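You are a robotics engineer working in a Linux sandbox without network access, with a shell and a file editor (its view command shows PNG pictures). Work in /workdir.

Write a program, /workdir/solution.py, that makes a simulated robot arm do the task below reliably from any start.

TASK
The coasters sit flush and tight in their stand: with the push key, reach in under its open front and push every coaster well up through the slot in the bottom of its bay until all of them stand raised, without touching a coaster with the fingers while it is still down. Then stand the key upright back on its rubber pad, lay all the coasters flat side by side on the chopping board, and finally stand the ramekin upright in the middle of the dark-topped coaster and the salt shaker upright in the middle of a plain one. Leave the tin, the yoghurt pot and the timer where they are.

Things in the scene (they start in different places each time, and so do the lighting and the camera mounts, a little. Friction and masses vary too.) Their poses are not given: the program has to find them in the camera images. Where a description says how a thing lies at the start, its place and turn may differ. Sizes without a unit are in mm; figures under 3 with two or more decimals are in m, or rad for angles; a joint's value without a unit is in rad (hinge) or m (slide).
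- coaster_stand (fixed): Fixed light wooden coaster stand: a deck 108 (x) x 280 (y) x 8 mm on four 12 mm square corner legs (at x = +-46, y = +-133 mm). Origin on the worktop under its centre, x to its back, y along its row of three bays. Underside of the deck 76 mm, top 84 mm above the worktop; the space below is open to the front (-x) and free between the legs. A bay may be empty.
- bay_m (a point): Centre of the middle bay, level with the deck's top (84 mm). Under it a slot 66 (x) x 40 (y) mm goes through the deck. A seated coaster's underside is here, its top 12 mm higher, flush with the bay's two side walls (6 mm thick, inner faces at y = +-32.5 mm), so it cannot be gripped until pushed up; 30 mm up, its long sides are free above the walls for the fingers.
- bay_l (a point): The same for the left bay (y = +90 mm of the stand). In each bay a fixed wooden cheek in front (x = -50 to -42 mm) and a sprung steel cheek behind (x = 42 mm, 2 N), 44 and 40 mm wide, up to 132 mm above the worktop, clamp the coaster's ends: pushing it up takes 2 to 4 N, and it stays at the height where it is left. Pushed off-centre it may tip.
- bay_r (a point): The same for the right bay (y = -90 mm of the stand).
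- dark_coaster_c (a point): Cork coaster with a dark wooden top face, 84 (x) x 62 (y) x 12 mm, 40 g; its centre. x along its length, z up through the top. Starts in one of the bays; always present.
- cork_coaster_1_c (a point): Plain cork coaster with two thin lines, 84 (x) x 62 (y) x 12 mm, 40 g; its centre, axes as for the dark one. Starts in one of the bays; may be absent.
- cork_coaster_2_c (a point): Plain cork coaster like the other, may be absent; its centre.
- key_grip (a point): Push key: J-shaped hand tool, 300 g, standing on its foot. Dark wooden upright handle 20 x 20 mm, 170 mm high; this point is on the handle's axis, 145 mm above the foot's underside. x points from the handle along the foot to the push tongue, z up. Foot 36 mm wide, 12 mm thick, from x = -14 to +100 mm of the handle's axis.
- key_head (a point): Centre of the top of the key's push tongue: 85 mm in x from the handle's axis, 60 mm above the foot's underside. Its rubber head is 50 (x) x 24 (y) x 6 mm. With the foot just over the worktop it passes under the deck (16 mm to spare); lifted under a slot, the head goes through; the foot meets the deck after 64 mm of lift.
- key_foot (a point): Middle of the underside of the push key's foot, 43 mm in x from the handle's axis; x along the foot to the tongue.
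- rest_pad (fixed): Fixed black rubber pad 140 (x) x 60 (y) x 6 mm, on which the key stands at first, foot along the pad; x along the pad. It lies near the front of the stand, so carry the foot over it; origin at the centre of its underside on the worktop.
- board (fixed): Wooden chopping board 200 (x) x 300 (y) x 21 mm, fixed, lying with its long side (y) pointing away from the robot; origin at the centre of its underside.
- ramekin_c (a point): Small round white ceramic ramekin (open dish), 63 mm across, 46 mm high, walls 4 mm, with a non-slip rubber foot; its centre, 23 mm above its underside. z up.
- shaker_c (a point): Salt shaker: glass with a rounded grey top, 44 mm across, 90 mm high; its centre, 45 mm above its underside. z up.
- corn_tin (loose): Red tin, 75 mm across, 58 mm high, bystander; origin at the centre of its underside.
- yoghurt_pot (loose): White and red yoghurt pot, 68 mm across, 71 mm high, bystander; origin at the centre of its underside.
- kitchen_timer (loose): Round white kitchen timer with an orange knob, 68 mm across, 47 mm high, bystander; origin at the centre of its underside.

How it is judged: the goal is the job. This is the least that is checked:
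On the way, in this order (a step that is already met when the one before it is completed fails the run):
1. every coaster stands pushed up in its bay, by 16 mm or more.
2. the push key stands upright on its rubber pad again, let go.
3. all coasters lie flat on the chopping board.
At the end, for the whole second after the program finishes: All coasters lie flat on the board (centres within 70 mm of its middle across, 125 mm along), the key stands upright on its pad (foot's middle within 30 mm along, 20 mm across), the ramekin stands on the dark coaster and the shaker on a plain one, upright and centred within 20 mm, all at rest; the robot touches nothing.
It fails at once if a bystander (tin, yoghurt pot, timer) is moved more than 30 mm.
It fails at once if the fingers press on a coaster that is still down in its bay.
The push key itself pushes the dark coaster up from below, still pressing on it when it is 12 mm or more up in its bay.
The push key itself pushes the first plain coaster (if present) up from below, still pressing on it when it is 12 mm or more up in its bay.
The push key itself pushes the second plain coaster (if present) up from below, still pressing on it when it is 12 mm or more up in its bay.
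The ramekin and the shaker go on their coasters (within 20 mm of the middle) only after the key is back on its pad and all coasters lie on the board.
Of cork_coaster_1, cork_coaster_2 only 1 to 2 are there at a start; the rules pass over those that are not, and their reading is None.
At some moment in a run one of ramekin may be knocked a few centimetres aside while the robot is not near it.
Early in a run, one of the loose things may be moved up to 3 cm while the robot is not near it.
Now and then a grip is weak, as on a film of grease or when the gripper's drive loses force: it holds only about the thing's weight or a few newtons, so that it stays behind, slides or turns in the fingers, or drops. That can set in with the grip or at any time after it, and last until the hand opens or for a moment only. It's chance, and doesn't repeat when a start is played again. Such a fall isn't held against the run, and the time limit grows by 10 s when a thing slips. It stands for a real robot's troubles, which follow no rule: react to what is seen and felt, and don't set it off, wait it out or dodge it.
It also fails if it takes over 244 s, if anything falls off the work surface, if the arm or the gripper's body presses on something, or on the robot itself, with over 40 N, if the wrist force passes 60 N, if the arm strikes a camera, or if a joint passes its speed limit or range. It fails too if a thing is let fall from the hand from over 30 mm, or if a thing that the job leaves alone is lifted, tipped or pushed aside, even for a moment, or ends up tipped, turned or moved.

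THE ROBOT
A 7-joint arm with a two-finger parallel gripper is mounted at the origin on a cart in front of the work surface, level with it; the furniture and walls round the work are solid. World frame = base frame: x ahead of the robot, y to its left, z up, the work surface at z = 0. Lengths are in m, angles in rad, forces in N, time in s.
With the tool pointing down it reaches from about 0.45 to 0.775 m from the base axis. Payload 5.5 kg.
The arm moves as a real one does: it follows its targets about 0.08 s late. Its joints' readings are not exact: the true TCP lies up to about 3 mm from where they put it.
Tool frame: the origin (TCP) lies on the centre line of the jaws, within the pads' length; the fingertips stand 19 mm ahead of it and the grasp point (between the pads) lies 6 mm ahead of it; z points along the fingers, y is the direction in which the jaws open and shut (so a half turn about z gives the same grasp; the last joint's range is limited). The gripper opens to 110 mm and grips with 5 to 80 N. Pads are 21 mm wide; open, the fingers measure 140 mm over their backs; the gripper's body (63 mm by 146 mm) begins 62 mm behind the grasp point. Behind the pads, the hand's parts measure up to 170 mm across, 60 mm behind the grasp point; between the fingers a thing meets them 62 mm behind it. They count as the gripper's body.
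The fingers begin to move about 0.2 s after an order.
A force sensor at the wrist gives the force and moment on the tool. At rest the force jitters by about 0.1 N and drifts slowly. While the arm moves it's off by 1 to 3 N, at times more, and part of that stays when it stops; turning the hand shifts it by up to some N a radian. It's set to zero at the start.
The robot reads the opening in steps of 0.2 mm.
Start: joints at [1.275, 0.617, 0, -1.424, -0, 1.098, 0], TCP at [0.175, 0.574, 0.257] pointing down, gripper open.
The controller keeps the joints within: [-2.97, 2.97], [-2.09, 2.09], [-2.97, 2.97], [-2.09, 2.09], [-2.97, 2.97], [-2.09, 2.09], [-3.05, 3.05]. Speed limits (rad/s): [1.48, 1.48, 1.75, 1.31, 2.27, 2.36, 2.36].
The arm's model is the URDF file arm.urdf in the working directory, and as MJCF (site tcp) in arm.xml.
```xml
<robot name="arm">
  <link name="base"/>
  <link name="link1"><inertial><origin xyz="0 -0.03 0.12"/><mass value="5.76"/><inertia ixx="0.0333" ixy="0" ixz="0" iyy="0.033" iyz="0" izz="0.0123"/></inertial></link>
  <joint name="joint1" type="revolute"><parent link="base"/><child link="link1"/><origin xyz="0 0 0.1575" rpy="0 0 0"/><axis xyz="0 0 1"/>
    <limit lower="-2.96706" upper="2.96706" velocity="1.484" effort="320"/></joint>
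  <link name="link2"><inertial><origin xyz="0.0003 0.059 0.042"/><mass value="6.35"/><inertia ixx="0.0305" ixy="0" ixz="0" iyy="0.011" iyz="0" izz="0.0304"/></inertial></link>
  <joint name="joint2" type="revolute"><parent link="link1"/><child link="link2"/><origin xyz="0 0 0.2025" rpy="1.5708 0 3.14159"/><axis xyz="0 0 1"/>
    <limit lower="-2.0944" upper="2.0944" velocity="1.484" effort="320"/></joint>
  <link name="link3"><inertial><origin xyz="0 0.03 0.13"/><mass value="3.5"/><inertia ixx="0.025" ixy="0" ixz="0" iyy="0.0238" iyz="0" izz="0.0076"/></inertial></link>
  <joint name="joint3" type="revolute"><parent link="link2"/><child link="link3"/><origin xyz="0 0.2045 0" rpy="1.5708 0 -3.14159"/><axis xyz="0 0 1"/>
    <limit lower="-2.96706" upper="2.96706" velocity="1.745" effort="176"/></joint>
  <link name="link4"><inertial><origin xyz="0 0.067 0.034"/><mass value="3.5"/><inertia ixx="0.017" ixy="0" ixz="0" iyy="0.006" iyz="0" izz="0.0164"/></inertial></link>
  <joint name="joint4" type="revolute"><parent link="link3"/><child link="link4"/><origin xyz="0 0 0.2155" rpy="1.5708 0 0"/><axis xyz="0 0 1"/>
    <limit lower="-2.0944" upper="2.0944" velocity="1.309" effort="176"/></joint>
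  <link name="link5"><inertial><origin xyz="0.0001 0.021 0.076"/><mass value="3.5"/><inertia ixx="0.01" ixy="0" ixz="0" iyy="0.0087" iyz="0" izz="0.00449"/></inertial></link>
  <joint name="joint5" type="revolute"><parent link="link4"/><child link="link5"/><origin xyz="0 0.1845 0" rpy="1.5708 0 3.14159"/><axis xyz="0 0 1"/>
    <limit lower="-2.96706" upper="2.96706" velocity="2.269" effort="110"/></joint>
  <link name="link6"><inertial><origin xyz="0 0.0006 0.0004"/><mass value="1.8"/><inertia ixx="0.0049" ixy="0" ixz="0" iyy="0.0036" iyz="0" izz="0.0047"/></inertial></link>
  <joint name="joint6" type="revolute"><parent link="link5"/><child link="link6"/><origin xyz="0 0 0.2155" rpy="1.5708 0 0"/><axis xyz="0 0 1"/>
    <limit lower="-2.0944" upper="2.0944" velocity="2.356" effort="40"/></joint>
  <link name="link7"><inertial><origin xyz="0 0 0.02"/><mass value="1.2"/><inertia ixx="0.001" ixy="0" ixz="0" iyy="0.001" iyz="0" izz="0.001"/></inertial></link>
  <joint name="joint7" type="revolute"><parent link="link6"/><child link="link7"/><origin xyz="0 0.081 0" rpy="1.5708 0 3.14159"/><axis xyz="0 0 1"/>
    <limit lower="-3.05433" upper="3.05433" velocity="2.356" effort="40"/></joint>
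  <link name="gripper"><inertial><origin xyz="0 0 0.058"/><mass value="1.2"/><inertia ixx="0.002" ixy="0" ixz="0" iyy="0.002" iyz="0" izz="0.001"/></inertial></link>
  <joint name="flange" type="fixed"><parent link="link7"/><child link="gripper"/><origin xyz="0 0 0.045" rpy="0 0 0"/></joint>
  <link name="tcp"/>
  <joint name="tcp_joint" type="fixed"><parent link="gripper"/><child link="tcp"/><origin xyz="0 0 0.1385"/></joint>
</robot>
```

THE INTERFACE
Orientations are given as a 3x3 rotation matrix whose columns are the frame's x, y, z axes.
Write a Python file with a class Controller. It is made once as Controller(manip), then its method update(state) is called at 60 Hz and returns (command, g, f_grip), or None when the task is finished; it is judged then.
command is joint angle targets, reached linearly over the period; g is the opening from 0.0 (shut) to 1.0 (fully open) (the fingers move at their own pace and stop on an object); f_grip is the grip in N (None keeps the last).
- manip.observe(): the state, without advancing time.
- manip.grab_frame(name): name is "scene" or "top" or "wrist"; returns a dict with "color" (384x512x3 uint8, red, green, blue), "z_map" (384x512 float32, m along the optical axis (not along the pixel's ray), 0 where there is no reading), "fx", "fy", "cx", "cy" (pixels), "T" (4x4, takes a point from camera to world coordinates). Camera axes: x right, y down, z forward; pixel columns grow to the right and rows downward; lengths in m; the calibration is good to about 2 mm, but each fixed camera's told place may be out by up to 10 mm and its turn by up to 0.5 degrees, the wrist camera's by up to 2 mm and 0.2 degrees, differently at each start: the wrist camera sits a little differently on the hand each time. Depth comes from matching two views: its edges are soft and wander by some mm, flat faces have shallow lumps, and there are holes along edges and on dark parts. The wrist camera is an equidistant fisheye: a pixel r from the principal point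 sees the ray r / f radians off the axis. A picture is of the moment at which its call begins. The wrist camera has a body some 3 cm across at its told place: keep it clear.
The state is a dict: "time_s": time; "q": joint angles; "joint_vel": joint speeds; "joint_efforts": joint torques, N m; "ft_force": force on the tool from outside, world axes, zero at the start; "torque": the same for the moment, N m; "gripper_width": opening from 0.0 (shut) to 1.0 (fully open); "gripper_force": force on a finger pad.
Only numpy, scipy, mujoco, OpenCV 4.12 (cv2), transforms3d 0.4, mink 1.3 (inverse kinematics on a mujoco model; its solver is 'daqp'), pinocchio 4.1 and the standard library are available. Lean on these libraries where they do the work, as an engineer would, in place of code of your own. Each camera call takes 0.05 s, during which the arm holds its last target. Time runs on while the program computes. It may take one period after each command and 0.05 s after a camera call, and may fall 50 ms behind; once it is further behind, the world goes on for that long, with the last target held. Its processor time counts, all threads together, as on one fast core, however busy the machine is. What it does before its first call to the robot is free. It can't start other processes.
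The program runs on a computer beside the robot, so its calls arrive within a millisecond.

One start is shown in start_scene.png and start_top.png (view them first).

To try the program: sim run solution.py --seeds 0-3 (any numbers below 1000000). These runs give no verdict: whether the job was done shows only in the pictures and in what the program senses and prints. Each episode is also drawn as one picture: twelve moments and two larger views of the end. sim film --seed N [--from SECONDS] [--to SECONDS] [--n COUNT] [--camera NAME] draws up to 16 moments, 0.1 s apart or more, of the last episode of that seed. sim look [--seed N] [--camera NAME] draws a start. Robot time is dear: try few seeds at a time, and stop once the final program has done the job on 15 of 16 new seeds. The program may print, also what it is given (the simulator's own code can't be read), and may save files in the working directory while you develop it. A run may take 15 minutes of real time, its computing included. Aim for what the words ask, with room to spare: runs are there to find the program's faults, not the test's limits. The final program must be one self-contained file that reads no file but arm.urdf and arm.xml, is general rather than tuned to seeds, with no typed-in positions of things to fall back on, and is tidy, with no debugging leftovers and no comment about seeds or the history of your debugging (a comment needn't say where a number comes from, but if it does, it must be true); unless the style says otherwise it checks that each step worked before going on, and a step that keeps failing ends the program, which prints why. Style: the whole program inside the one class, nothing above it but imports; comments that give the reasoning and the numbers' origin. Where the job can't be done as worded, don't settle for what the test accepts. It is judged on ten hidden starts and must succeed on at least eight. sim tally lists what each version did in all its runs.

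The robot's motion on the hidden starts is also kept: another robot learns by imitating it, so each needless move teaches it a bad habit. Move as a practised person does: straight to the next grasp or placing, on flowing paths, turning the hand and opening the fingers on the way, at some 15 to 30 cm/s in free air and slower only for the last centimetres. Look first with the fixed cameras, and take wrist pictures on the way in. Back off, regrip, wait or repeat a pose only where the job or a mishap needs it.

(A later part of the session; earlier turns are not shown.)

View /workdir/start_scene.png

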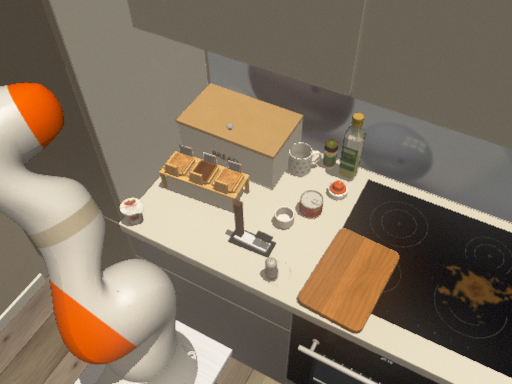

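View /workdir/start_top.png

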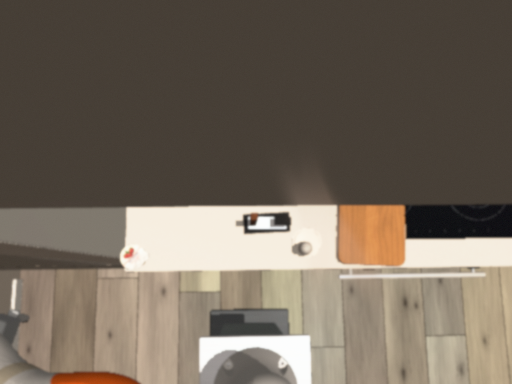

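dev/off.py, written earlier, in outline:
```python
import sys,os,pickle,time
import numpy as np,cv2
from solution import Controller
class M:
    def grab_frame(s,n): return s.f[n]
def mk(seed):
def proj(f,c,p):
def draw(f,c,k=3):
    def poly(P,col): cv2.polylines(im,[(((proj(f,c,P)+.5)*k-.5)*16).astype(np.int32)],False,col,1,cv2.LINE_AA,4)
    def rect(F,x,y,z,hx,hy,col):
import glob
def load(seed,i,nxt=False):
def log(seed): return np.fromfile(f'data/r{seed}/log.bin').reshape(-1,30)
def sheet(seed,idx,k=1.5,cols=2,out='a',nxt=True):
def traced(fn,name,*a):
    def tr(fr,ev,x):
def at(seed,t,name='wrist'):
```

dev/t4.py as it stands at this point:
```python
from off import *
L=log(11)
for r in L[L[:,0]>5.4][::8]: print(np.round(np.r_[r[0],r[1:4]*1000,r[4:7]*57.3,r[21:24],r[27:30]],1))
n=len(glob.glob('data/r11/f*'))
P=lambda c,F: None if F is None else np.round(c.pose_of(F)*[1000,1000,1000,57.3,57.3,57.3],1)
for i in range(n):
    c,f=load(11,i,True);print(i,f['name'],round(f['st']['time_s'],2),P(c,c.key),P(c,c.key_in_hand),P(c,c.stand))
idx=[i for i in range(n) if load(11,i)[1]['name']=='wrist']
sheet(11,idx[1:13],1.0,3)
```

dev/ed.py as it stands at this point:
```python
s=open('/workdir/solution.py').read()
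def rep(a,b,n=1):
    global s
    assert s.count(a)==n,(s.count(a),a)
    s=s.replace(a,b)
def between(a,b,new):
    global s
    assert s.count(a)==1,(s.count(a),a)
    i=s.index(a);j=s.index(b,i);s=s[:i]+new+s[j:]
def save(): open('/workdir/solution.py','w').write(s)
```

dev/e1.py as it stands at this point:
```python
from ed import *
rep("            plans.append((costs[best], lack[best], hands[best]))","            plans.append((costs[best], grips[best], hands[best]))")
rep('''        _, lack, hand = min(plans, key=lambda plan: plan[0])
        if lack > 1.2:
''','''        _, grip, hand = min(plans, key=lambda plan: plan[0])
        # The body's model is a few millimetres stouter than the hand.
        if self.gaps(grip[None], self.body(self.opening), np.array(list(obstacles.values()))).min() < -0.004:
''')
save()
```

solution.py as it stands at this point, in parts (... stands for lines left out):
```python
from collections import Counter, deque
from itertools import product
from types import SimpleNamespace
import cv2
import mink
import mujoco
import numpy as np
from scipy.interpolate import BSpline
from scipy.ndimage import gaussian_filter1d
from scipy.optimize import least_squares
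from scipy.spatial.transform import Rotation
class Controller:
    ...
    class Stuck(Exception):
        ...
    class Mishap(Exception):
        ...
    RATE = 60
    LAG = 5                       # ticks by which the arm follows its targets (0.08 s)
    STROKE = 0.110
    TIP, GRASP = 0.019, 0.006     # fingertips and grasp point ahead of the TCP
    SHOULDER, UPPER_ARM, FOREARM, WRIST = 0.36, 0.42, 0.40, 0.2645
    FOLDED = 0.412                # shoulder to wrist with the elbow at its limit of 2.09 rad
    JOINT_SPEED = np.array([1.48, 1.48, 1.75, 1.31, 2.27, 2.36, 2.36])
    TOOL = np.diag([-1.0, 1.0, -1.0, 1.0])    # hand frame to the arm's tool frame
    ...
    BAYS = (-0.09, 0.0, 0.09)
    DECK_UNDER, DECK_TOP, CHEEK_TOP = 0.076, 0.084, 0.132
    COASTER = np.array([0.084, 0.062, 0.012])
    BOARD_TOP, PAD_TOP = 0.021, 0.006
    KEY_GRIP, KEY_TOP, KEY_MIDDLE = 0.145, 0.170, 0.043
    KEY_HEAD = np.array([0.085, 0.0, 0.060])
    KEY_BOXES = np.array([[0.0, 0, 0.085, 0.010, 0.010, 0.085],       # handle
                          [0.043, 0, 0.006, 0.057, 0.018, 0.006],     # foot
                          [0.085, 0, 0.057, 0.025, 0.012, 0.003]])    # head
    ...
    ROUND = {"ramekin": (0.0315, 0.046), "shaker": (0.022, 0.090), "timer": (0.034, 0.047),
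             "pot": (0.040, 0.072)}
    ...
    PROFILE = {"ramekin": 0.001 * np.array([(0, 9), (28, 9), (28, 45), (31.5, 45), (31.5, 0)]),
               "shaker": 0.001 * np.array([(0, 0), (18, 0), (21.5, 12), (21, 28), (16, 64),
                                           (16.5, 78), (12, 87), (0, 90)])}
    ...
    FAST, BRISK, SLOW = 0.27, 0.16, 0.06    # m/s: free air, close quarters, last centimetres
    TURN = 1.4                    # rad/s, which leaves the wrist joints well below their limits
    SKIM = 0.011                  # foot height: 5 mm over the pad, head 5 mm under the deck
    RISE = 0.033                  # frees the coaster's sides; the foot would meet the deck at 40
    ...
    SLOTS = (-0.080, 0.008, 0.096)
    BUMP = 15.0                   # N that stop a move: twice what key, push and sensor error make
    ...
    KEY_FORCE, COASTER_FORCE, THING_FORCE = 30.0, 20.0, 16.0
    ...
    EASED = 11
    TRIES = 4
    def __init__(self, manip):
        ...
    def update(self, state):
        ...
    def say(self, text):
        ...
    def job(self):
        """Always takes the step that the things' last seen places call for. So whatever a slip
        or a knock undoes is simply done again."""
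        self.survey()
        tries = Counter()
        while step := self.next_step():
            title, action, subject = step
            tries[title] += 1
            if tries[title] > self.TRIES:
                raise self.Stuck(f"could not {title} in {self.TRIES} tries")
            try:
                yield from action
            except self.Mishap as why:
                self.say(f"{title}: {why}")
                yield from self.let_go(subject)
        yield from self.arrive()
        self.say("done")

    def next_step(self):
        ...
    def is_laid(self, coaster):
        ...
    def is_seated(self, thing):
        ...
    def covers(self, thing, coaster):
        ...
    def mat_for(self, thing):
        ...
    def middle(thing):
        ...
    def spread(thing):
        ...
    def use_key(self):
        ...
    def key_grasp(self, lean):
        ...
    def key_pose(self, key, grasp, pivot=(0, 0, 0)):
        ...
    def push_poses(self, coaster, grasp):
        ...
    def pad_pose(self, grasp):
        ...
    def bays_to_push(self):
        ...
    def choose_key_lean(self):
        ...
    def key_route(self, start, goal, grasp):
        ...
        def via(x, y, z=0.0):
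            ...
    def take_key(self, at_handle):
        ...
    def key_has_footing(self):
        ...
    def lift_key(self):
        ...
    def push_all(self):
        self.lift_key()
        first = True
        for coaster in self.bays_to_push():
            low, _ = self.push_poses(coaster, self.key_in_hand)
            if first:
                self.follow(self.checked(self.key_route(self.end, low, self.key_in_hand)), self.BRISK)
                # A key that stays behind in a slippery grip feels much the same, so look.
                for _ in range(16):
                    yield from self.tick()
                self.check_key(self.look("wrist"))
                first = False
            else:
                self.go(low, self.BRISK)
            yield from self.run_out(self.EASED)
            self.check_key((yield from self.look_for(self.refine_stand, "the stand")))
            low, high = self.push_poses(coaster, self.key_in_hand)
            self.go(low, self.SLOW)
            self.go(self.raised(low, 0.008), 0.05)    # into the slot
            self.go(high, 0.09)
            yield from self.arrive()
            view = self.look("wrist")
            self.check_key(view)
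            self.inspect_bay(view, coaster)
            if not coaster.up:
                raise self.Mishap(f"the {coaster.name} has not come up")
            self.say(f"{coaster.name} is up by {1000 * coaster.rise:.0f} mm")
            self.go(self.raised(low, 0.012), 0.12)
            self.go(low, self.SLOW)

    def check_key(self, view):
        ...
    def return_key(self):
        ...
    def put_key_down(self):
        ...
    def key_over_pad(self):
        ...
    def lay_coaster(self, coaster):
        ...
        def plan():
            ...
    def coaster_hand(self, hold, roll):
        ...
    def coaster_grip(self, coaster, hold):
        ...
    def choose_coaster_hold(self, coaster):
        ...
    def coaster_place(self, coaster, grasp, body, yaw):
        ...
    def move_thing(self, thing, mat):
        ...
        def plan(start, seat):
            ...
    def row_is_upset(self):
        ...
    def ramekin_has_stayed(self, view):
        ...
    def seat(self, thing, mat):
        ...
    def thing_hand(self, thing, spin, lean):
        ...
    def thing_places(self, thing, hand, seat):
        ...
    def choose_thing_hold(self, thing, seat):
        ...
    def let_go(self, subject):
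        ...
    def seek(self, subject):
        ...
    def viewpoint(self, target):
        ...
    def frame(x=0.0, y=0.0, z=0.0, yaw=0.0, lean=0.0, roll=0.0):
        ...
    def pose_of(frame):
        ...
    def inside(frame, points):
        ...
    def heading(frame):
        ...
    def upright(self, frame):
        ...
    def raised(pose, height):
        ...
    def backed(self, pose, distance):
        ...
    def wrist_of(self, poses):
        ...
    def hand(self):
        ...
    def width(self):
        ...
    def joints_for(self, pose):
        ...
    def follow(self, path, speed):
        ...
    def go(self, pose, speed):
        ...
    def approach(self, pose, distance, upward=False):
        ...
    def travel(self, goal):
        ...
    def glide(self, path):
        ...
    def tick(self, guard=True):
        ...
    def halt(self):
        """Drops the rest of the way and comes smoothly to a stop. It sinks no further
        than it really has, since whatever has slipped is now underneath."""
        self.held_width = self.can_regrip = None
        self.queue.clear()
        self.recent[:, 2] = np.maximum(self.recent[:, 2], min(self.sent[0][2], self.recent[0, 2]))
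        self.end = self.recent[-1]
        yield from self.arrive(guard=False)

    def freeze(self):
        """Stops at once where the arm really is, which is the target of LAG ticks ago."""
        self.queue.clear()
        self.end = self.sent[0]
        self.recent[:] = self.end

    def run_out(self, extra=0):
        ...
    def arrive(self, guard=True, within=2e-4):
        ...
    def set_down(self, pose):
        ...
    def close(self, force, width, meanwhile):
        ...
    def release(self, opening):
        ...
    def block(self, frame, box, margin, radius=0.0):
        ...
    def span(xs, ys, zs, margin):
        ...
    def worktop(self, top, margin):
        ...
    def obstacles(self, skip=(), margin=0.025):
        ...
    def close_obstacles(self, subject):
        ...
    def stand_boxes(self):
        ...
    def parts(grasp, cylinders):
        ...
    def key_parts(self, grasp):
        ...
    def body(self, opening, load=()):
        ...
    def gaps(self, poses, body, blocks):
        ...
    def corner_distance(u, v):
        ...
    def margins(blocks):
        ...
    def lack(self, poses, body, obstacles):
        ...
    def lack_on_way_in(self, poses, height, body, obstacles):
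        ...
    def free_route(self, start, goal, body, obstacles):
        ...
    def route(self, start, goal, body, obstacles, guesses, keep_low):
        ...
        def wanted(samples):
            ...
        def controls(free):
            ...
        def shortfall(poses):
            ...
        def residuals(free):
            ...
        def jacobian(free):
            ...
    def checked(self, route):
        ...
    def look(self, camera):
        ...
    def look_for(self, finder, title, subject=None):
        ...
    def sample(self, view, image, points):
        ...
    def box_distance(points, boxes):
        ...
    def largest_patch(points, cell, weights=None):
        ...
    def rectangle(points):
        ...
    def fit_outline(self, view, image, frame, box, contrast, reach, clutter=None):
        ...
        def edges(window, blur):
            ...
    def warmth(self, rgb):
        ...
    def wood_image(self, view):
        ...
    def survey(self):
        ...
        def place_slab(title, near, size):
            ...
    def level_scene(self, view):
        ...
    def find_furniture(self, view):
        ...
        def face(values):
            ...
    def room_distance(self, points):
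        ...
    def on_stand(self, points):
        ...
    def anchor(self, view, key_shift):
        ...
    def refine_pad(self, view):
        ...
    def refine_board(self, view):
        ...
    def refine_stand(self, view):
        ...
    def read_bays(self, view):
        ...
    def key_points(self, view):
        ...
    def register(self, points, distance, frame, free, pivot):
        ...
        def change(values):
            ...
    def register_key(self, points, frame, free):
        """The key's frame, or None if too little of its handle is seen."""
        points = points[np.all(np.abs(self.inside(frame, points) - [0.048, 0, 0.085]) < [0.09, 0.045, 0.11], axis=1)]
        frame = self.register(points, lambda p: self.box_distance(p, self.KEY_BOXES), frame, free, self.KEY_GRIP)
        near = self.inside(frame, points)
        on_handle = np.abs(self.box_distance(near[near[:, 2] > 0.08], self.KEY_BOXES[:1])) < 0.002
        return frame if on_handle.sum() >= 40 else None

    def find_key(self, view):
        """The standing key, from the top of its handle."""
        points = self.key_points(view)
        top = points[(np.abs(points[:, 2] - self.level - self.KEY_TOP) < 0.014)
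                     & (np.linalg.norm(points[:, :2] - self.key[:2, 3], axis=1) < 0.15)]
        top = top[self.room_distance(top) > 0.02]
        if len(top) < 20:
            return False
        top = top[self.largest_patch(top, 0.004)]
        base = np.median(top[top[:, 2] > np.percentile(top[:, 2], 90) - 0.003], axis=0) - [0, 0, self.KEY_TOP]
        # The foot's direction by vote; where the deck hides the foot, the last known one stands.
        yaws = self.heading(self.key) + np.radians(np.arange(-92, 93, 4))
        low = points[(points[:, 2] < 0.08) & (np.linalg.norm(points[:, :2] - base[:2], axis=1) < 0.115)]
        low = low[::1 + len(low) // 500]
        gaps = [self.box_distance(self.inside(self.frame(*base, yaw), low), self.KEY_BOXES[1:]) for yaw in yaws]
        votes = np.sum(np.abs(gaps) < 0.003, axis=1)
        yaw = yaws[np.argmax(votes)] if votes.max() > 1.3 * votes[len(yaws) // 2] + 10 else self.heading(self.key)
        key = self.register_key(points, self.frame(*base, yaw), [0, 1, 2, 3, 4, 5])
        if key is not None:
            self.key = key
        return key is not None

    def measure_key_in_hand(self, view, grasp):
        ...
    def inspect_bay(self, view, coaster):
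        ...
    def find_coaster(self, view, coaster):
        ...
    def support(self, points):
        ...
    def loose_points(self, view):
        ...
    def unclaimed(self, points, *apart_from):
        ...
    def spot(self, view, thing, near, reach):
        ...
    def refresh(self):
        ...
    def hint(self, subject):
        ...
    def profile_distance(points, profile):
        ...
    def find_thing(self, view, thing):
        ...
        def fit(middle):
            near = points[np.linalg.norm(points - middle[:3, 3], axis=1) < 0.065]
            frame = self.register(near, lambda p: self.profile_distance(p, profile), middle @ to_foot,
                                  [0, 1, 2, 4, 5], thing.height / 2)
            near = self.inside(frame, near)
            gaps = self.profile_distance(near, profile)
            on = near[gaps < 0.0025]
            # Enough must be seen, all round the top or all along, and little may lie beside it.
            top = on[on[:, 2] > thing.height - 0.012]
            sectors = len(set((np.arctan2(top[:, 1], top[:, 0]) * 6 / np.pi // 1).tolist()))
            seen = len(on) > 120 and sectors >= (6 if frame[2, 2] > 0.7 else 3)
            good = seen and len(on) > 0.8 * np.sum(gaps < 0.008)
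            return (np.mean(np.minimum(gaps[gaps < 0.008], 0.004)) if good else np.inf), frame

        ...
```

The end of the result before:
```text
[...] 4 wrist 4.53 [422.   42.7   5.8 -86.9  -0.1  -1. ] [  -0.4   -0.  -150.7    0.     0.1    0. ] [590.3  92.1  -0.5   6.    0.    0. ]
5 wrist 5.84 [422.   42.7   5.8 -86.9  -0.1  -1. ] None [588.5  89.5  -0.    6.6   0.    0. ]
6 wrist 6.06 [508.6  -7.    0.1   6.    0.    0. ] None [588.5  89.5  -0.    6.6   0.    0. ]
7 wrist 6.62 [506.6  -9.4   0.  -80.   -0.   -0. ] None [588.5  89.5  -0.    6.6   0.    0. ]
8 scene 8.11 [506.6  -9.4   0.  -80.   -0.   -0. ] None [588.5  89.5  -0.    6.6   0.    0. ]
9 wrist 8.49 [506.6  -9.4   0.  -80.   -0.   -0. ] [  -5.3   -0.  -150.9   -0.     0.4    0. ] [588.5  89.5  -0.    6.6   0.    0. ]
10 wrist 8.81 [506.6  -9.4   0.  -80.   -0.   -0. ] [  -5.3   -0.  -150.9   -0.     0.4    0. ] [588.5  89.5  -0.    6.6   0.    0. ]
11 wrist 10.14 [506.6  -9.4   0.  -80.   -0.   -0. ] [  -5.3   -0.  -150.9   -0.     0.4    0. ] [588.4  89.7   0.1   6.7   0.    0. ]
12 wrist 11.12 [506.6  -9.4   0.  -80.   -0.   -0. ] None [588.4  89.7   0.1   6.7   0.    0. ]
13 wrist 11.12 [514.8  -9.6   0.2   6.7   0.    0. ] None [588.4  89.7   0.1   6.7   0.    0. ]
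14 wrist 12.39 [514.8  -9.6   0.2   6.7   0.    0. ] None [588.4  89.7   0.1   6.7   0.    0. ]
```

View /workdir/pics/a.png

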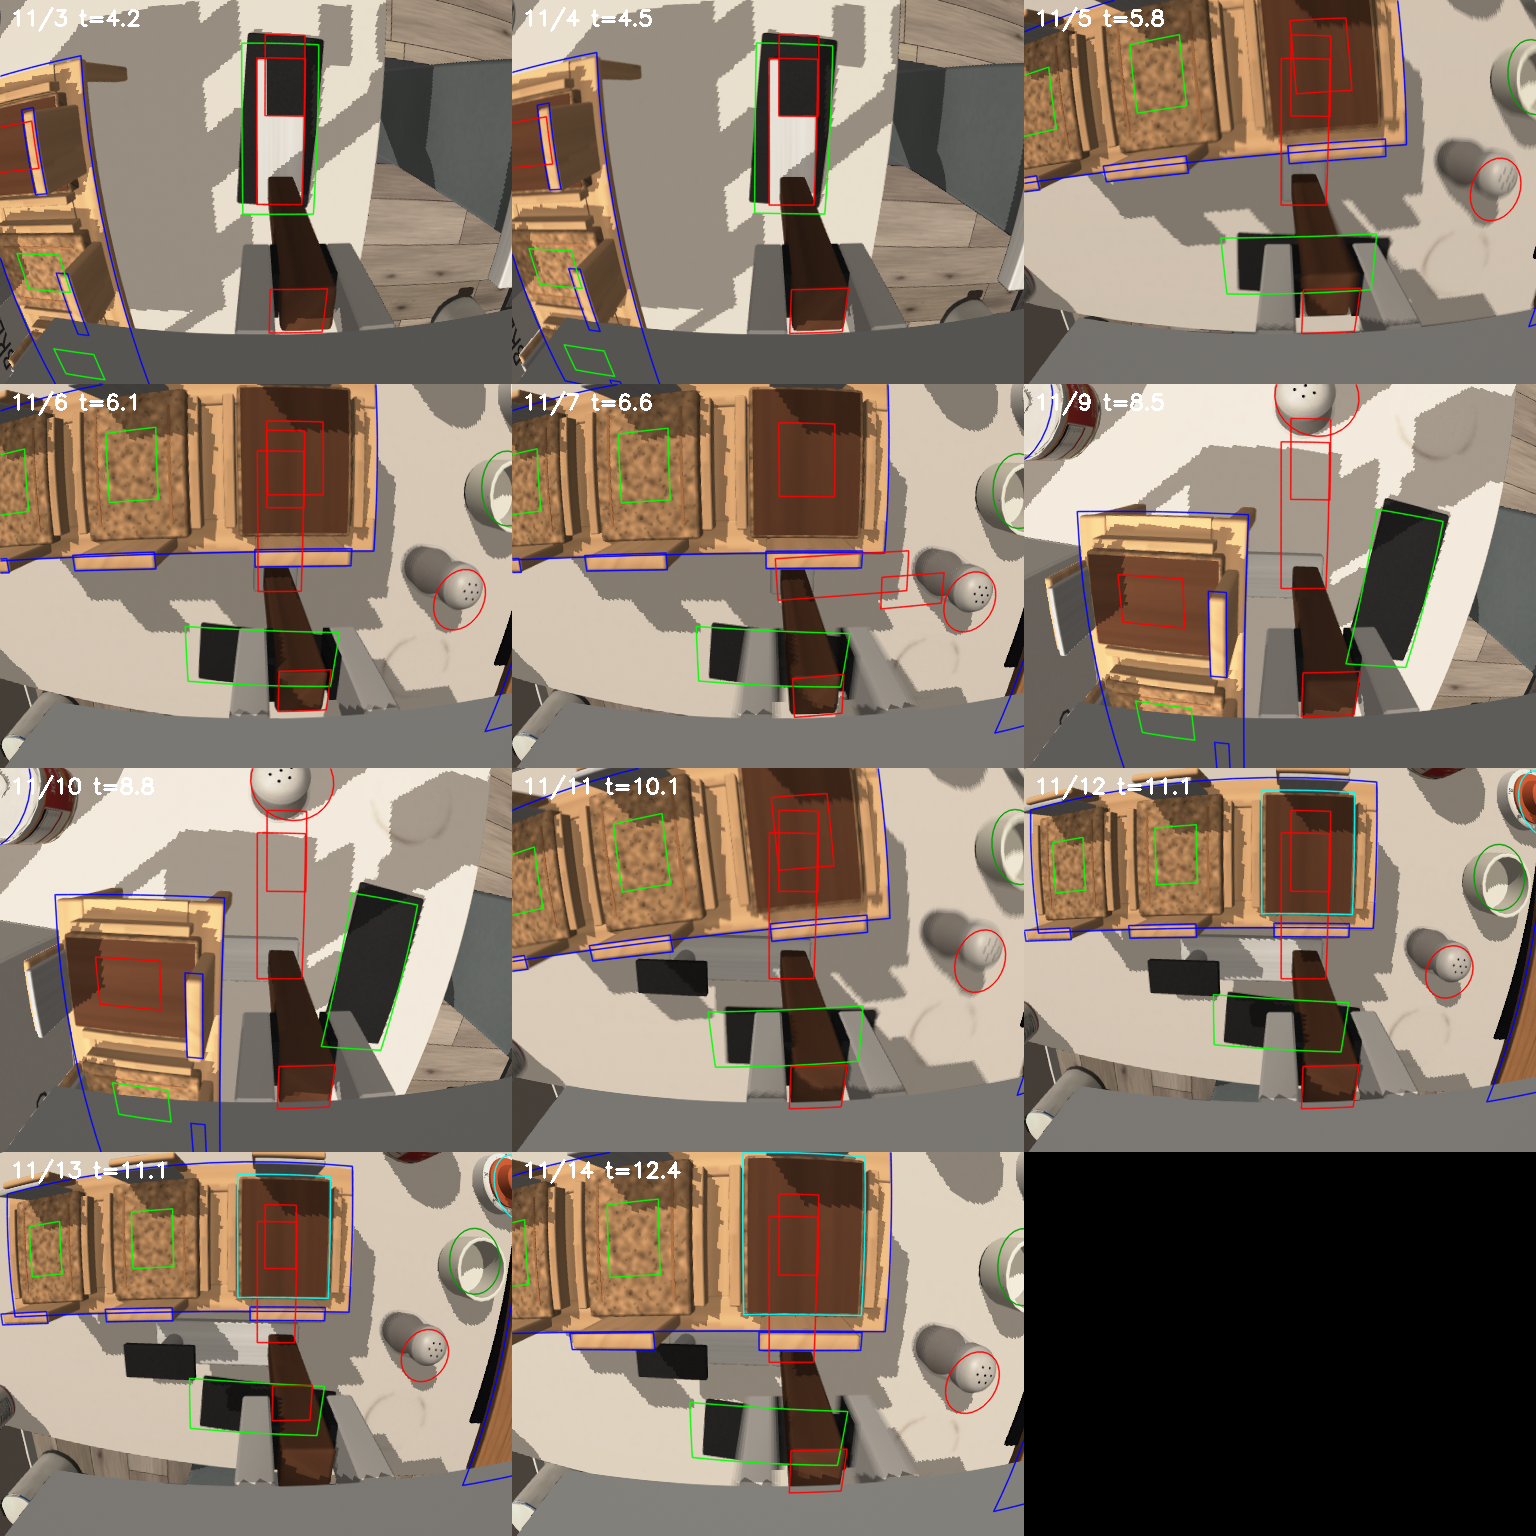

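```bash
cd /workdir && cat > dev/t4.py <<'E'
from off import *
n=len(glob.glob('data/r10/f*'))
P=lambda c,F: None if F is None else np.round(c.pose_of(F)*[1000,1000,1000,57.3,57.3,57.3],0)
i0=at(10,47.8)
for i in range(i0,n):
    c,f=load(10,i,True);print(i,f['name'],round(f['st']['time_s'],2),*[(P(c,x.frame),int(x.lost)) for x in [c.things['ramekin'],c.things['shaker'],*c.coasters]])
sheet(10,[at(10,48.5),at(10,53.5),at(10,55,'scene'),at(10,57),at(10,71.2),at(10,74.5),at(10,77),at(10,81.5),n-1],1.0,3)
E
cd dev && python3 t4.py
```

View /workdir/pics/a.png

```text
36 wrist 48.58 (array([ 508., -371.,   33.,    0.,    0.,    0.]), 0) (array([ 419., -367.,   20.,   15.,    0.,    0.]), 1) (array([ 423., -367.,   27.,   87.,    0.,    0.]), 0) (array([ 511., -370.,   28.,  -99.,    0.,    0.]), 0)
37 wrist 48.58 (array([ 508., -371.,   33.,    0.,    0.,    0.]), 0) (array([ 419., -367.,   20.,   15.,    0.,    0.]), 1) (array([ 423., -367.,   27.,   87.,    0.,    0.]), 0) (array([ 511., -370.,   28.,  -99.,    0.,    0.]), 0)
38 scene 48.58 (array([ 508., -371.,   33.,    0.,    0.,    0.]), 0) (array([ 427., -208.,   20.,   15.,    0.,    0.]), 1) (array([ 423., -367.,   27.,   87.,    0.,    0.]), 0) (array([ 511., -370.,   28.,  -99.,    0.,    0.]), 0)
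39 wrist 49.75 (array([ 508., -371.,   33.,    0.,    0.,    0.]), 0) (array([ 419., -367.,   20.,   15.,    0.,    0.]), 1) (array([ 423., -367.,   27.,   87.,    0.,    0.]), 0) (array([ 511., -370.,   28.,  -99.,    0.,    0.]), 0)
40 wrist 50.7 (array([ 508., -371.,   33.,    0.,    0.,    0.]), 0) (array([ 426., -164.,    8.,  -84.,   74.,    0.]), 0) (array([ 423., -367.,   27.,   87.,    0.,    0.]), 0) (array([ 511., -370.,   28.,  -99.,    0.,    0.]), 0)
41 wrist 51.73 (array([ 508., -371.,   33.,    0.,    0.,    0.]), 0) (array([ 426., -164.,    8.,  -84.,   74.,    0.]), 0) (array([ 423., -367.,   27.,   87.,    0.,    0.]), 0) (array([ 511., -370.,   28.,  -99.,    0.,    0.]), 0)
42 wrist 52.02 (array([ 508., -371.,   33.,    0.,    0.,    0.]), 0) (array([ 437., -248.,   22.,   96.,   94.,    0.]), 0) (array([ 423., -367.,   27.,   87.,    0.,    0.]), 0) (array([ 511., -370.,   28.,  -99.,    0.,    0.]), 0)
43 scene 55.02 (array([ 588., -211.,   33.,    0.,    0.,    0.]), 1) (array([ 437., -248.,   22.,   96.,   94.,    0.]), 0) (array([ 423., -367.,   27.,   87.,    0.,    0.]), 1) (array([ 511., -370.,   28.,  -99.,    0.,    0.]), 1)
44 scene 55.4 (array([ 585., -209.,   33.,    0.,    0.,    0.]), 1) (array([ 437., -248.,   22.,   96.,   94.,    0.]), 0) (array([ 423., -367.,   27.,   87.,    0.,    0.]), 1) (array([ 511., -370.,   28.,  -99.,    0.,    0.]), 1)
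45 wrist 56.52 (array([ 585., -220.,   16.,    0.,    2.,  -17.]), 0) (array([ 437., -248.,   22.,   96.,   94.,    0.]), 0) (array([ 423., -369.,   29.,   87.,    0.,    0.]), 0) (array([ 578., -248.,   19.,  -93.,  -17.,   -0.]), 0)
46 wrist 57.37 (array([ 552., -143.,    1.,   -0.,    0.,    0.]), 0) (array([ 437., -248.,   22.,   96.,   94.,    0.]), 0) (array([ 423., -369.,   29.,   87.,    0.,    0.]), 0) (array([ 578., -248.,   19.,  -93.,  -17.,   -0.]), 0)
47 wrist 61.03 (array([ 551., -144.,    0.,    0.,    0.,    0.]), 0) (array([ 437., -248.,   22.,   96.,   94.,    0.]), 0) (array([ 423., -369.,   29.,   87.,    0.,    0.]), 0) (array([ 578., -248.,   19.,  -93.,  -17.,   -0.]), 0)
48 wrist 62.05 (array([ 551., -144.,    0.,    0.,    0.,    0.]), 0) (array([ 437., -248.,   22.,   96.,   94.,    0.]), 0) (array([ 423., -369.,   29.,   87.,    0.,    0.]), 0) (array([ 574., -247.,   19.,  -92.,  -17.,   -1.]), 0)
49 scene 62.85 (array([ 551., -144.,    0.,    0.,    0.,    0.]), 0) (array([ 437., -248.,   22.,   96.,   94.,    0.]), 0) (array([ 423., -369.,   29.,   87.,    0.,    0.]), 0) (array([ 509., -374.,   28.,  -93.,    0.,    0.]), 0)
50 wrist 65.78 (array([ 551., -144.,    0.,    0.,    0.,    0.]), 0) (array([ 437., -248.,   22.,   96.,   94.,    0.]), 0) (array([ 423., -369.,   29.,   87.,    0.,    0.]), 0) (array([ 507., -374.,   28.,  -93.,    0.,    0.]), 0)
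51 wrist 67.02 (array([ 507., -374.,   35.,    0.,    0.,    0.]), 0) (array([ 437., -248.,   22.,   96.,   94.,    0.]), 0) (array([ 423., -369.,   29.,   87.,    0.,    0.]), 0) (array([ 507., -374.,   28.,  -93.,    0.,    0.]), 0)
52 wrist 71.22 (array([ 505., -371.,   33.,    0.,    0.,    0.]), 0) (array([ 437., -248.,   22.,   96.,   94.,    0.]), 0) (array([ 423., -369.,   29.,   87.,    0.,    0.]), 0) (array([ 509., -376.,   28.,  -91.,    0.,    0.]), 0)
53 wrist 72.37 (array([ 505., -371.,   33.,    0.,    0.,    0.]), 0) (array([ 434., -252.,   24.,   96.,   94.,    0.]), 0) (array([ 423., -369.,   29.,   87.,    0.,    0.]), 0) (array([ 509., -376.,   28.,  -91.,    0.,    0.]), 0)
54 scene 73.17 (array([ 505., -371.,   33.,    0.,    0.,    0.]), 0) (array([ 421., -365.,  102.,   46.,    2.,    0.]), 0) (array([ 423., -369.,   29.,   87.,    0.,    0.]), 0) (array([ 509., -376.,   28.,  -91.,    0.,    0.]), 0)
55 wrist 76.98 (array([ 505., -371.,   33.,    0.,    0.,    0.]), 1) (array([ 404., -179.,   -1.,   45.,    0.,    0.]), 0) (array([ 423., -369.,   29.,   87.,    0.,    0.]), 1) (array([ 509., -376.,   28.,  -91.,    0.,    0.]), 1)
56 wrist 79.77 (array([ 505., -371.,   33.,    0.,    0.,    0.]), 1) (array([ 397., -193.,    1.,    0.,    2.,  -12.]), 0) (array([ 423., -369.,   29.,   87.,    0.,    0.]), 1) (array([ 509., -376.,   28.,  -91.,    0.,    0.]), 1)
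57 scene 79.77 (array([ 516., -370.,   33.,    0.,    0.,    0.]), 1) (array([ 397., -193.,    1.,    0.,    2.,  -12.]), 0) (array([ 423., -369.,   29.,   87.,    0.,    0.]), 1) (array([ 509., -376.,   28.,  -91.,    0.,    0.]), 1)
58 wrist 81.93 (array([ 505., -373.,   33.,    0.,    0.,    0.]), 0) (array([ 397., -193.,    1.,    0.,    2.,  -12.]), 0) (array([ 419., -368.,   27.,   89.,    0.,    0.]), 0) (array([ 506., -376.,   28.,  -95.,    0.,    0.]), 0)
59 wrist 83.2 (array([ 505., -373.,   33.,    0.,    0.,    0.]), 0) (array([ 400., -181.,   -0.,    0.,    0.,    0.]), 0) (array([ 419., -368.,   27.,   89.,    0.,    0.]), 0) (array([ 506., -376.,   28.,  -95.,    0.,    0.]), 0)
60 scene 84.3 (array([ 505., -373.,   33.,    0.,    0.,    0.]), 0) (array([ 418., -360.,  102.,  -14.,   -0.,   -0.]), 0) (array([ 419., -368.,   27.,   89.,    0.,    0.]), 0) (array([ 506., -376.,   28.,  -95.,    0.,    0.]), 0)
61 wrist 86.25 (array([ 503., -370.,   33.,    0.,    0.,    0.]), 0) (array([ 419., -368.,   34.,  -15.,    0.,    0.]), 0) (array([ 419., -368.,   27.,   89.,    0.,    0.]), 0) (array([ 506., -376.,   28.,  -95.,    0.,    0.]), 0)
62 wrist 88.17 (array([ 503., -370.,   33.,    0.,    0.,    0.]), 0) (array([ 419., -368.,   34.,  -15.,    0.,    0.]), 0) (array([ 419., -368.,   27.,   89.,    0.,    0.]), 0) (array([ 506., -376.,   28.,  -95.,    0.,    0.]), 0)
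```

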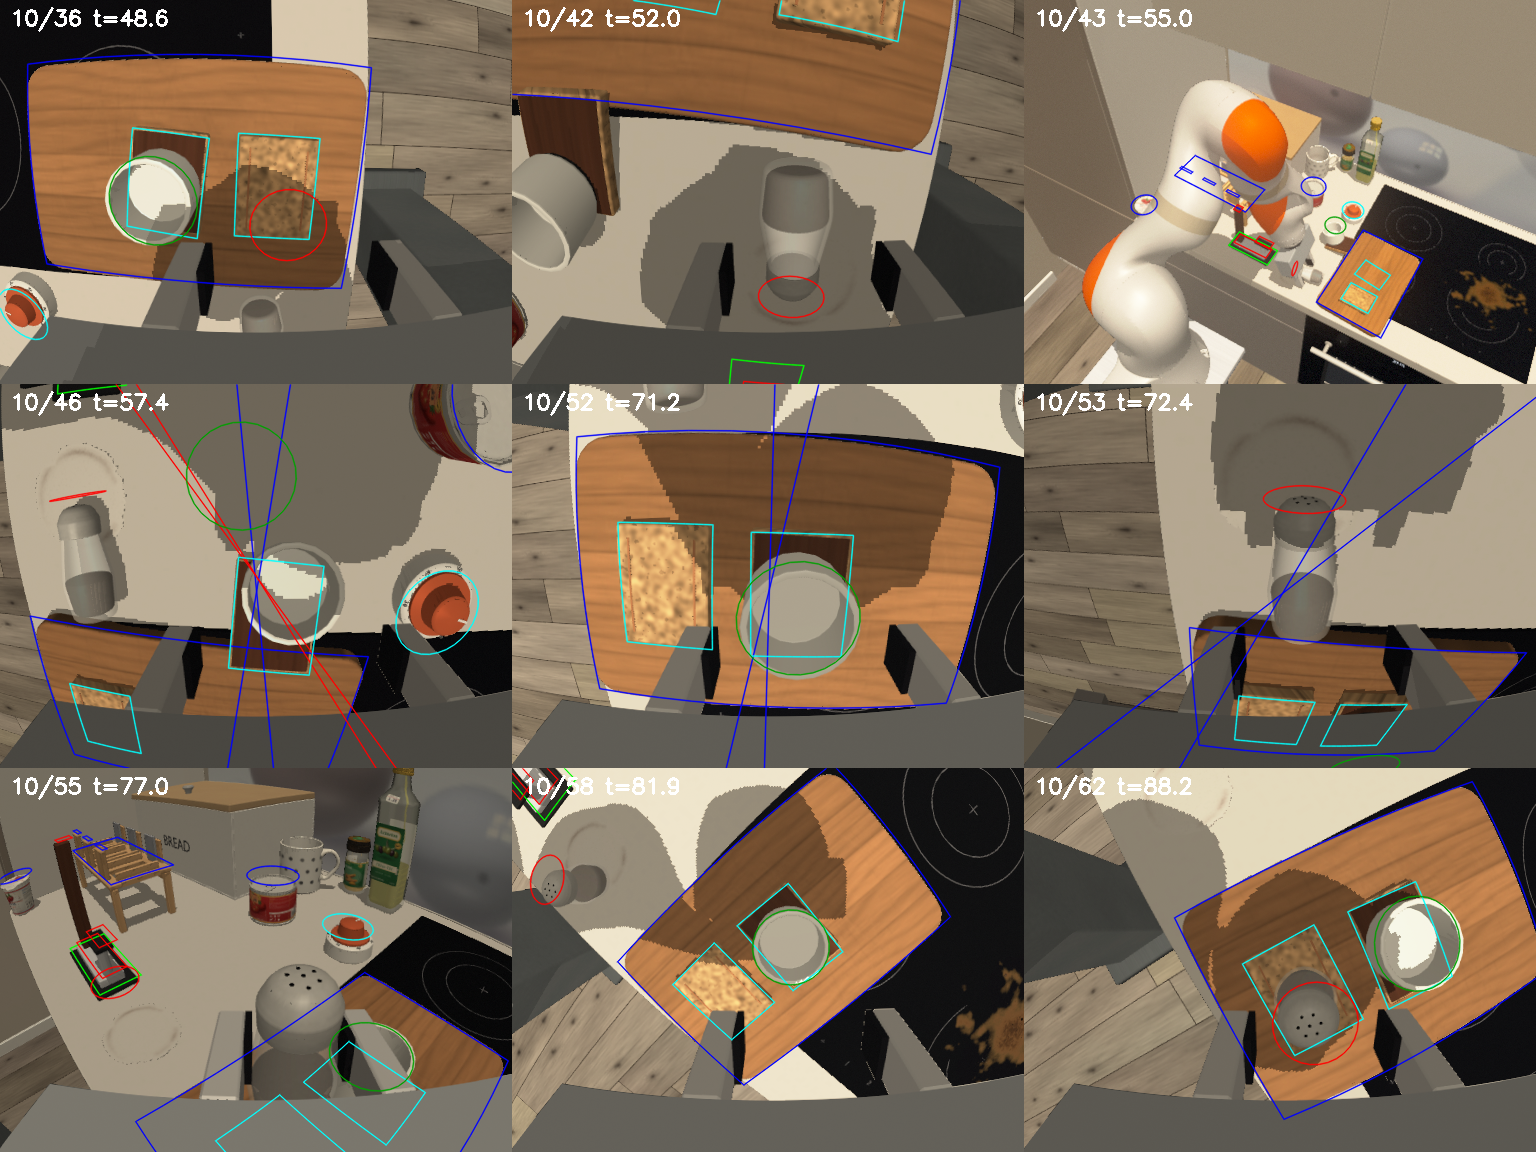

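```bash
cd /workdir && cat > dev/e1.py <<'E'
from ed import *
rep('''            top = on[on[:, 2] > thing.height - 0.012]
            sectors = len(set((np.arctan2(top[:, 1], top[:, 0]) * 6 / np.pi // 1).tolist()))
            seen = len(on) > 120 and sectors >= (6 if frame[2, 2] > 0.7 else 3)
            good = seen and len(on) > 0.8 * np.sum(gaps < 0.008)
''','''            top = on[on[:, 2] > thing.height - 0.012]
            sectors = len(set((np.arctan2(top[:, 1], top[:, 0]) * 6 / np.pi // 1).tolist()))
            seen = len(on) > 120 and (sectors >= 6 if frame[2, 2] > 0.7 else np.ptp(on[:, 2]) > 0.7 * thing.height)
            good = seen and len(on) > 0.8 * np.sum(gaps < 0.008)
''')
rep('''    def find_key(self, view):
        """The standing key, from the top of its handle."""''','''    def find_key(self, view, swing=16):
        """The standing key, from the top of its handle; it may have turned by `swing` degrees."""''')
between('''        # The foot's direction by vote;''','''        key = self.register_key(points, self.frame(*base, yaw)''','''        # The points level with the top of the foot or of the head vote for a direction.
        # Where the deck hides them, the last known one stands.
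        yaws = self.heading(self.key) + np.radians(np.arange(-swing, swing + 1, 4))
        height = points[:, 2] - base[2]
        low = points[((np.abs(height - 0.012) < 0.003) | (np.abs(height - self.KEY_HEAD[2]) < 0.003))
                     & (np.linalg.norm(points[:, :2] - base[:2], axis=1) < 0.115) & self.unclaimed(points)]
        gaps = [self.box_distance(self.inside(self.frame(*base, yaw), low), self.KEY_BOXES[1:]) for yaw in yaws]
        votes = np.sum(np.abs(gaps) < 0.003, axis=1)
        yaw = yaws[np.argmax(votes)] if votes.max() > 1.3 * votes[len(yaws) // 2] + 60 else self.heading(self.key)
''')
rep('''            yield from self.arrive()
            yield from self.look_for(self.find_key, "the key")
        return holding''','''            yield from self.arrive()
            yield from self.look_for(lambda view: self.find_key(view, swing=92), "the key")
        return holding''')
rep('''        self.end = self.recent[-1]
        yield from self.arrive(guard=False)
''','''        self.end = self.recent[-1]
        yield from self.arrive(guard=False)
        # If it still presses on something, it gives way to the force.
        for _ in range(self.TRIES):
            force = self.state["ft_force"]
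            if np.linalg.norm(force) < 0.6 * self.BUMP:
                break
            self.go(self.end + np.r_[0.003 * force / np.linalg.norm(force), 0, 0, 0], self.SLOW)
            yield from self.arrive(guard=False)
''')
save()
E
cd dev && python3 e1.py; cat > t4.py <<'E'
from off import *
P=lambda c,F: None if F is None else np.round(c.pose_of(F)*[1000,1000,1000,57.3,57.3,57.3],1)
for i in (40,41,42):
    c,f=load(10,i);t=c.things['shaker'];r=c.find_thing(c.look('wrist'),t);print(r,P(c,t.frame))
for sd,i in ((11,7),(11,1),(10,1),(9,1),(8,1),(7,1),(6,1),(5,1),(4,1),(3,1),(2,1)):
    c,f=load(sd,i);k=P(c,c.key);r,l=traced(c.find_key,'find_key',c.look('wrist'));print(sd,r,k,P(c,c.key),l['votes'])
L=log(10)
for r in L[(L[:,0]>5.6)&(L[:,0]<11)][::9]: print(np.round(np.r_[r[0],r[1:4]*1000,r[4:7]*57.3,r[21:24],r[27:30]],1))
for i in range(4,14):
    c,f=load(10,i,True);print(i,f['name'],round(f['st']['time_s'],2),P(c,c.key),P(c,c.key_in_hand))
sheet(10,[5,6,7,9,10,11],1,3)
E
python3 t4.py
```

View /workdir/pics/a.png

```text
True [ 434.9 -249.1   22.3   96.    93.6    0. ]
False [ 425.6 -164.4    8.   -83.9   74.4    0. ]
True [ 436.6 -248.1   22.5   95.5   93.7    0. ]
11 True [508.6  -7.    0.1   6.    0.    0. ] [506.1  -7.4   0.    6.    0.1  -0.7] [41 42 42 42 42 42 42 42 42]
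11 True [404.7  46.7   6.  -84.    0.    0. ] [422.   42.7   5.8 -86.9  -0.1  -1. ] [489 607 705 754 749 671 557 450 390]
10 True [423.6  23.1   6.  -93.    0.    0. ] [438.3  24.4   5.6 -94.1  -0.1  -0.2] [445 540 634 707 715 673 570 486 414]
9 True [418.6 108.8   6.  -81.    0.    0. ] [446.9 104.5   7.4 -87.7  -0.3  -0.6] [635 743 793 787 681 563 448 381 341]
8 True [421.1 -81.    6.  -90.    0.    0. ] [426.9 -88.    8.2 -91.4  -0.   -0.1] [367 435 491 531 531 516 449 407 359]
7 True [422.3 129.4   6.  -84.    0.    0. ] [442.9 128.5   7.6 -88.4  -0.1  -0.5] [514 617 698 708 690 603 516 430 374]
6 True [433.  153.7   6.  -87.    0.    0. ] [446.6 145.1   8.1 -93.8  -0.   -0.2] [580 692 770 772 727 623 526 445 392]
5 True [462.3 -10.6   6.  -90.    0.    0. ] [469.  -16.9   5.5 -91.9   0.   -0.7] [495 599 692 749 746 658 561 469 410]
4 True [397.2 104.9   6.  -81.    0.    0. ] [414.8 100.6   5.5 -82.9  -0.1  -0.7] [475 598 711 767 758 676 580 475 414]
3 True [426.5   5.9   6.  -90.    0.    0. ] [443.4  -3.8   7.5 -91.3  -0.    0.7] [456 556 667 772 776 735 634 525 436]
2 True [410.8 150.1   6.  -75.    0.    0. ] [432.8 148.4   6.2 -82.1  -0.2  -0.1] [528 625 693 696 652 584 477 397 353]
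[  5.6 400.1 146.1 161.5 -40.4  -0.1   0.   -1.2   2.4  -3.1  19.8  29.9   0. ]
[  5.8 411.1 143.6 161.5 -28.6  -0.1   0.   -1.3   2.1  -3.6  19.8  30.    0. ]
[  5.9 429.4 131.9 161.5 -18.5  -0.1   0.   -0.3   1.8  -2.1  19.8  30.    0. ]
[  6.1 448.7 118.  161.5 -10.4  -0.1   0.   -1.    0.9   0.8  19.8  30.    0. ]
[  6.2 463.5 107.  161.5  -4.7  -0.1   0.   -0.1  -1.8  -0.7  19.8  30.    0. ]
[  6.4 467.9 103.7 161.5  -3.1  -0.1   0.    0.6  -0.5  -0.5   0.6   0.    0. ]
[  6.6 467.9 103.6 161.5  -3.   -0.1   0.    0.1   0.2  -0.1   0.4   0.   55. ]
[  6.7 467.9 103.6 161.6  -3.   -0.1   0.   -0.1   0.1   0.1  14.7   0.   55. ]
[  6.9 467.9 103.6 167.   -3.   -0.1   0.   -0.2   0.1  -0.9  52.2   0.   55. ]
[  7.  467.9 103.6 185.2  -3.   -0.1   0.    0.1   0.4  -1.8  54.9   0.   55. ]
[  7.2 467.9 103.6 204.6  -3.   -0.1   0.    0.1  -0.5  -0.7  54.9   0.   55. ]
[  7.3 467.9 103.6 211.3  -3.   -0.1   0.    0.4  -0.1   1.7  54.9   0.   55. ]
[  7.5 464.4 105.9 214.4  -4.3  -0.1   0.    0.9  -0.5  -0.   54.9   0.   55. ]
[  7.7 447.8 116.5 224.4 -10.5  -0.    0.    2.8  -1.5  -0.3  54.9   0.   55. ]
[  7.8 428.9 128.6 229.1 -17.5  -0.    0.   -0.1   0.7   2.   54.9   0.   55. ]
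[  8.  422.8 132.5 224.1 -19.8  -0.    0.    0.2  -0.6   0.6  54.9   0.   55. ]
[  8.2 423.2 133.5 211.9 -20.2   0.    0.   -0.3   0.8   1.4  54.9   0.   55. ]
[  8.3 423.9 134.7 192.6 -20.7   0.    0.   -0.    0.3   1.8  54.9   0.   55. ]
[  8.5 424.1 135.  174.6 -20.9   0.    0.    0.5  -0.    0.   54.9   0.   55. ]
[  8.6 424.1 135.  160.8 -20.9   0.    0.   -0.4   0.2   0.7  54.9   0.   55. ]
[  8.8 424.1 135.  153.1 -20.9   0.    0.   -0.2  -0.   -1.2  54.9   0.   55. ]
[  8.9 424.1 135.  150.7 -20.9   0.    0.   -0.3   0.2  -0.8  54.9   0.    0. ]
[  9.1 424.1 135.  150.7 -20.9   0.    0.    0.1  -0.2   0.2  40.8   0.    0. ]
[  9.3 424.1 135.  150.7 -20.9  -0.    0.    0.3  -0.2  -1.8  19.8  29.9   0. ]
[  9.5 424.1 135.  152.7 -20.9  -0.    0.    0.2  -0.3  -3.   19.8  30.    0. ]
[  9.7 426.7 133.1 158.2 -19.8  -0.    0.   -0.3   0.9  -3.2  19.8  30.    0. ]
[  9.8 439.4 123.8 161.1 -14.6  -0.    0.   -3.    1.   -1.   19.8  30.    0. ]
[ 10.  457.1 110.9 161.3  -7.3  -0.    0.   -0.9  -0.1  -2.7  19.8  30.    0. ]
[ 10.2 466.1 104.2 161.3  -3.6  -0.    0.   -1.5   0.3   0.   19.8  30.    0. ]
[ 10.4 466.9 103.6 161.2  -3.3  -0.1   0.   -0.1  -0.   -1.   19.8  30.    0. ]
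[ 10.5 464.9 103.7 160.1  -3.3  -0.8   0.    0.4  -0.1  -1.4  19.8  30.    0. ]
[ 10.7 459.9 104.  157.3  -3.3  -2.7   0.    0.2  -0.3  -2.4  19.8  30.    0. ]
[ 10.8 454.7 104.3 154.4  -3.3  -4.7   0.   -0.3  -0.4  -2.   19.8  30.    0. ]
[ 11.  452.3 104.4 153.   -3.3  -5.6   0.    0.1   0.7  -3.   19.8  30.    0. ]
4 wrist 4.67 [438.3  24.4   5.6 -94.1  -0.1  -0.2] [  -0.3   -0.  -150.7    0.     0.1    0. ]
5 wrist 6.23 [467.8 103.6  -0.4  -3.    0.    0. ] None
6 wrist 7.33 [422.6 132.6  -0.1 -19.8   0.    0.1] None
7 wrist 7.9 [424.1 135.   -0.3 -20.9  -0.2   0.5] None
8 scene 8.92 [424.1 135.   -0.3 -20.9  -0.2   0.5] None
9 wrist 9.25 [424.1 135.   -0.3 -20.9  -0.2   0.5] [  -0.4    0.  -150.7    0.     0.     0. ]
10 wrist 9.57 [424.1 135.   -0.3 -20.9  -0.2   0.5] [  -0.4    0.  -150.7    0.     0.     0. ]
11 wrist 10.05 [424.1 135.   -0.3 -20.9  -0.2   0.5] None
12 wrist 10.27 [452.1 104.4  -0.4  -3.3   0.    0. ] None
13 wrist 11.28 [450.6 106.9  -0.5  -2.1   0.1   0.1] None
```

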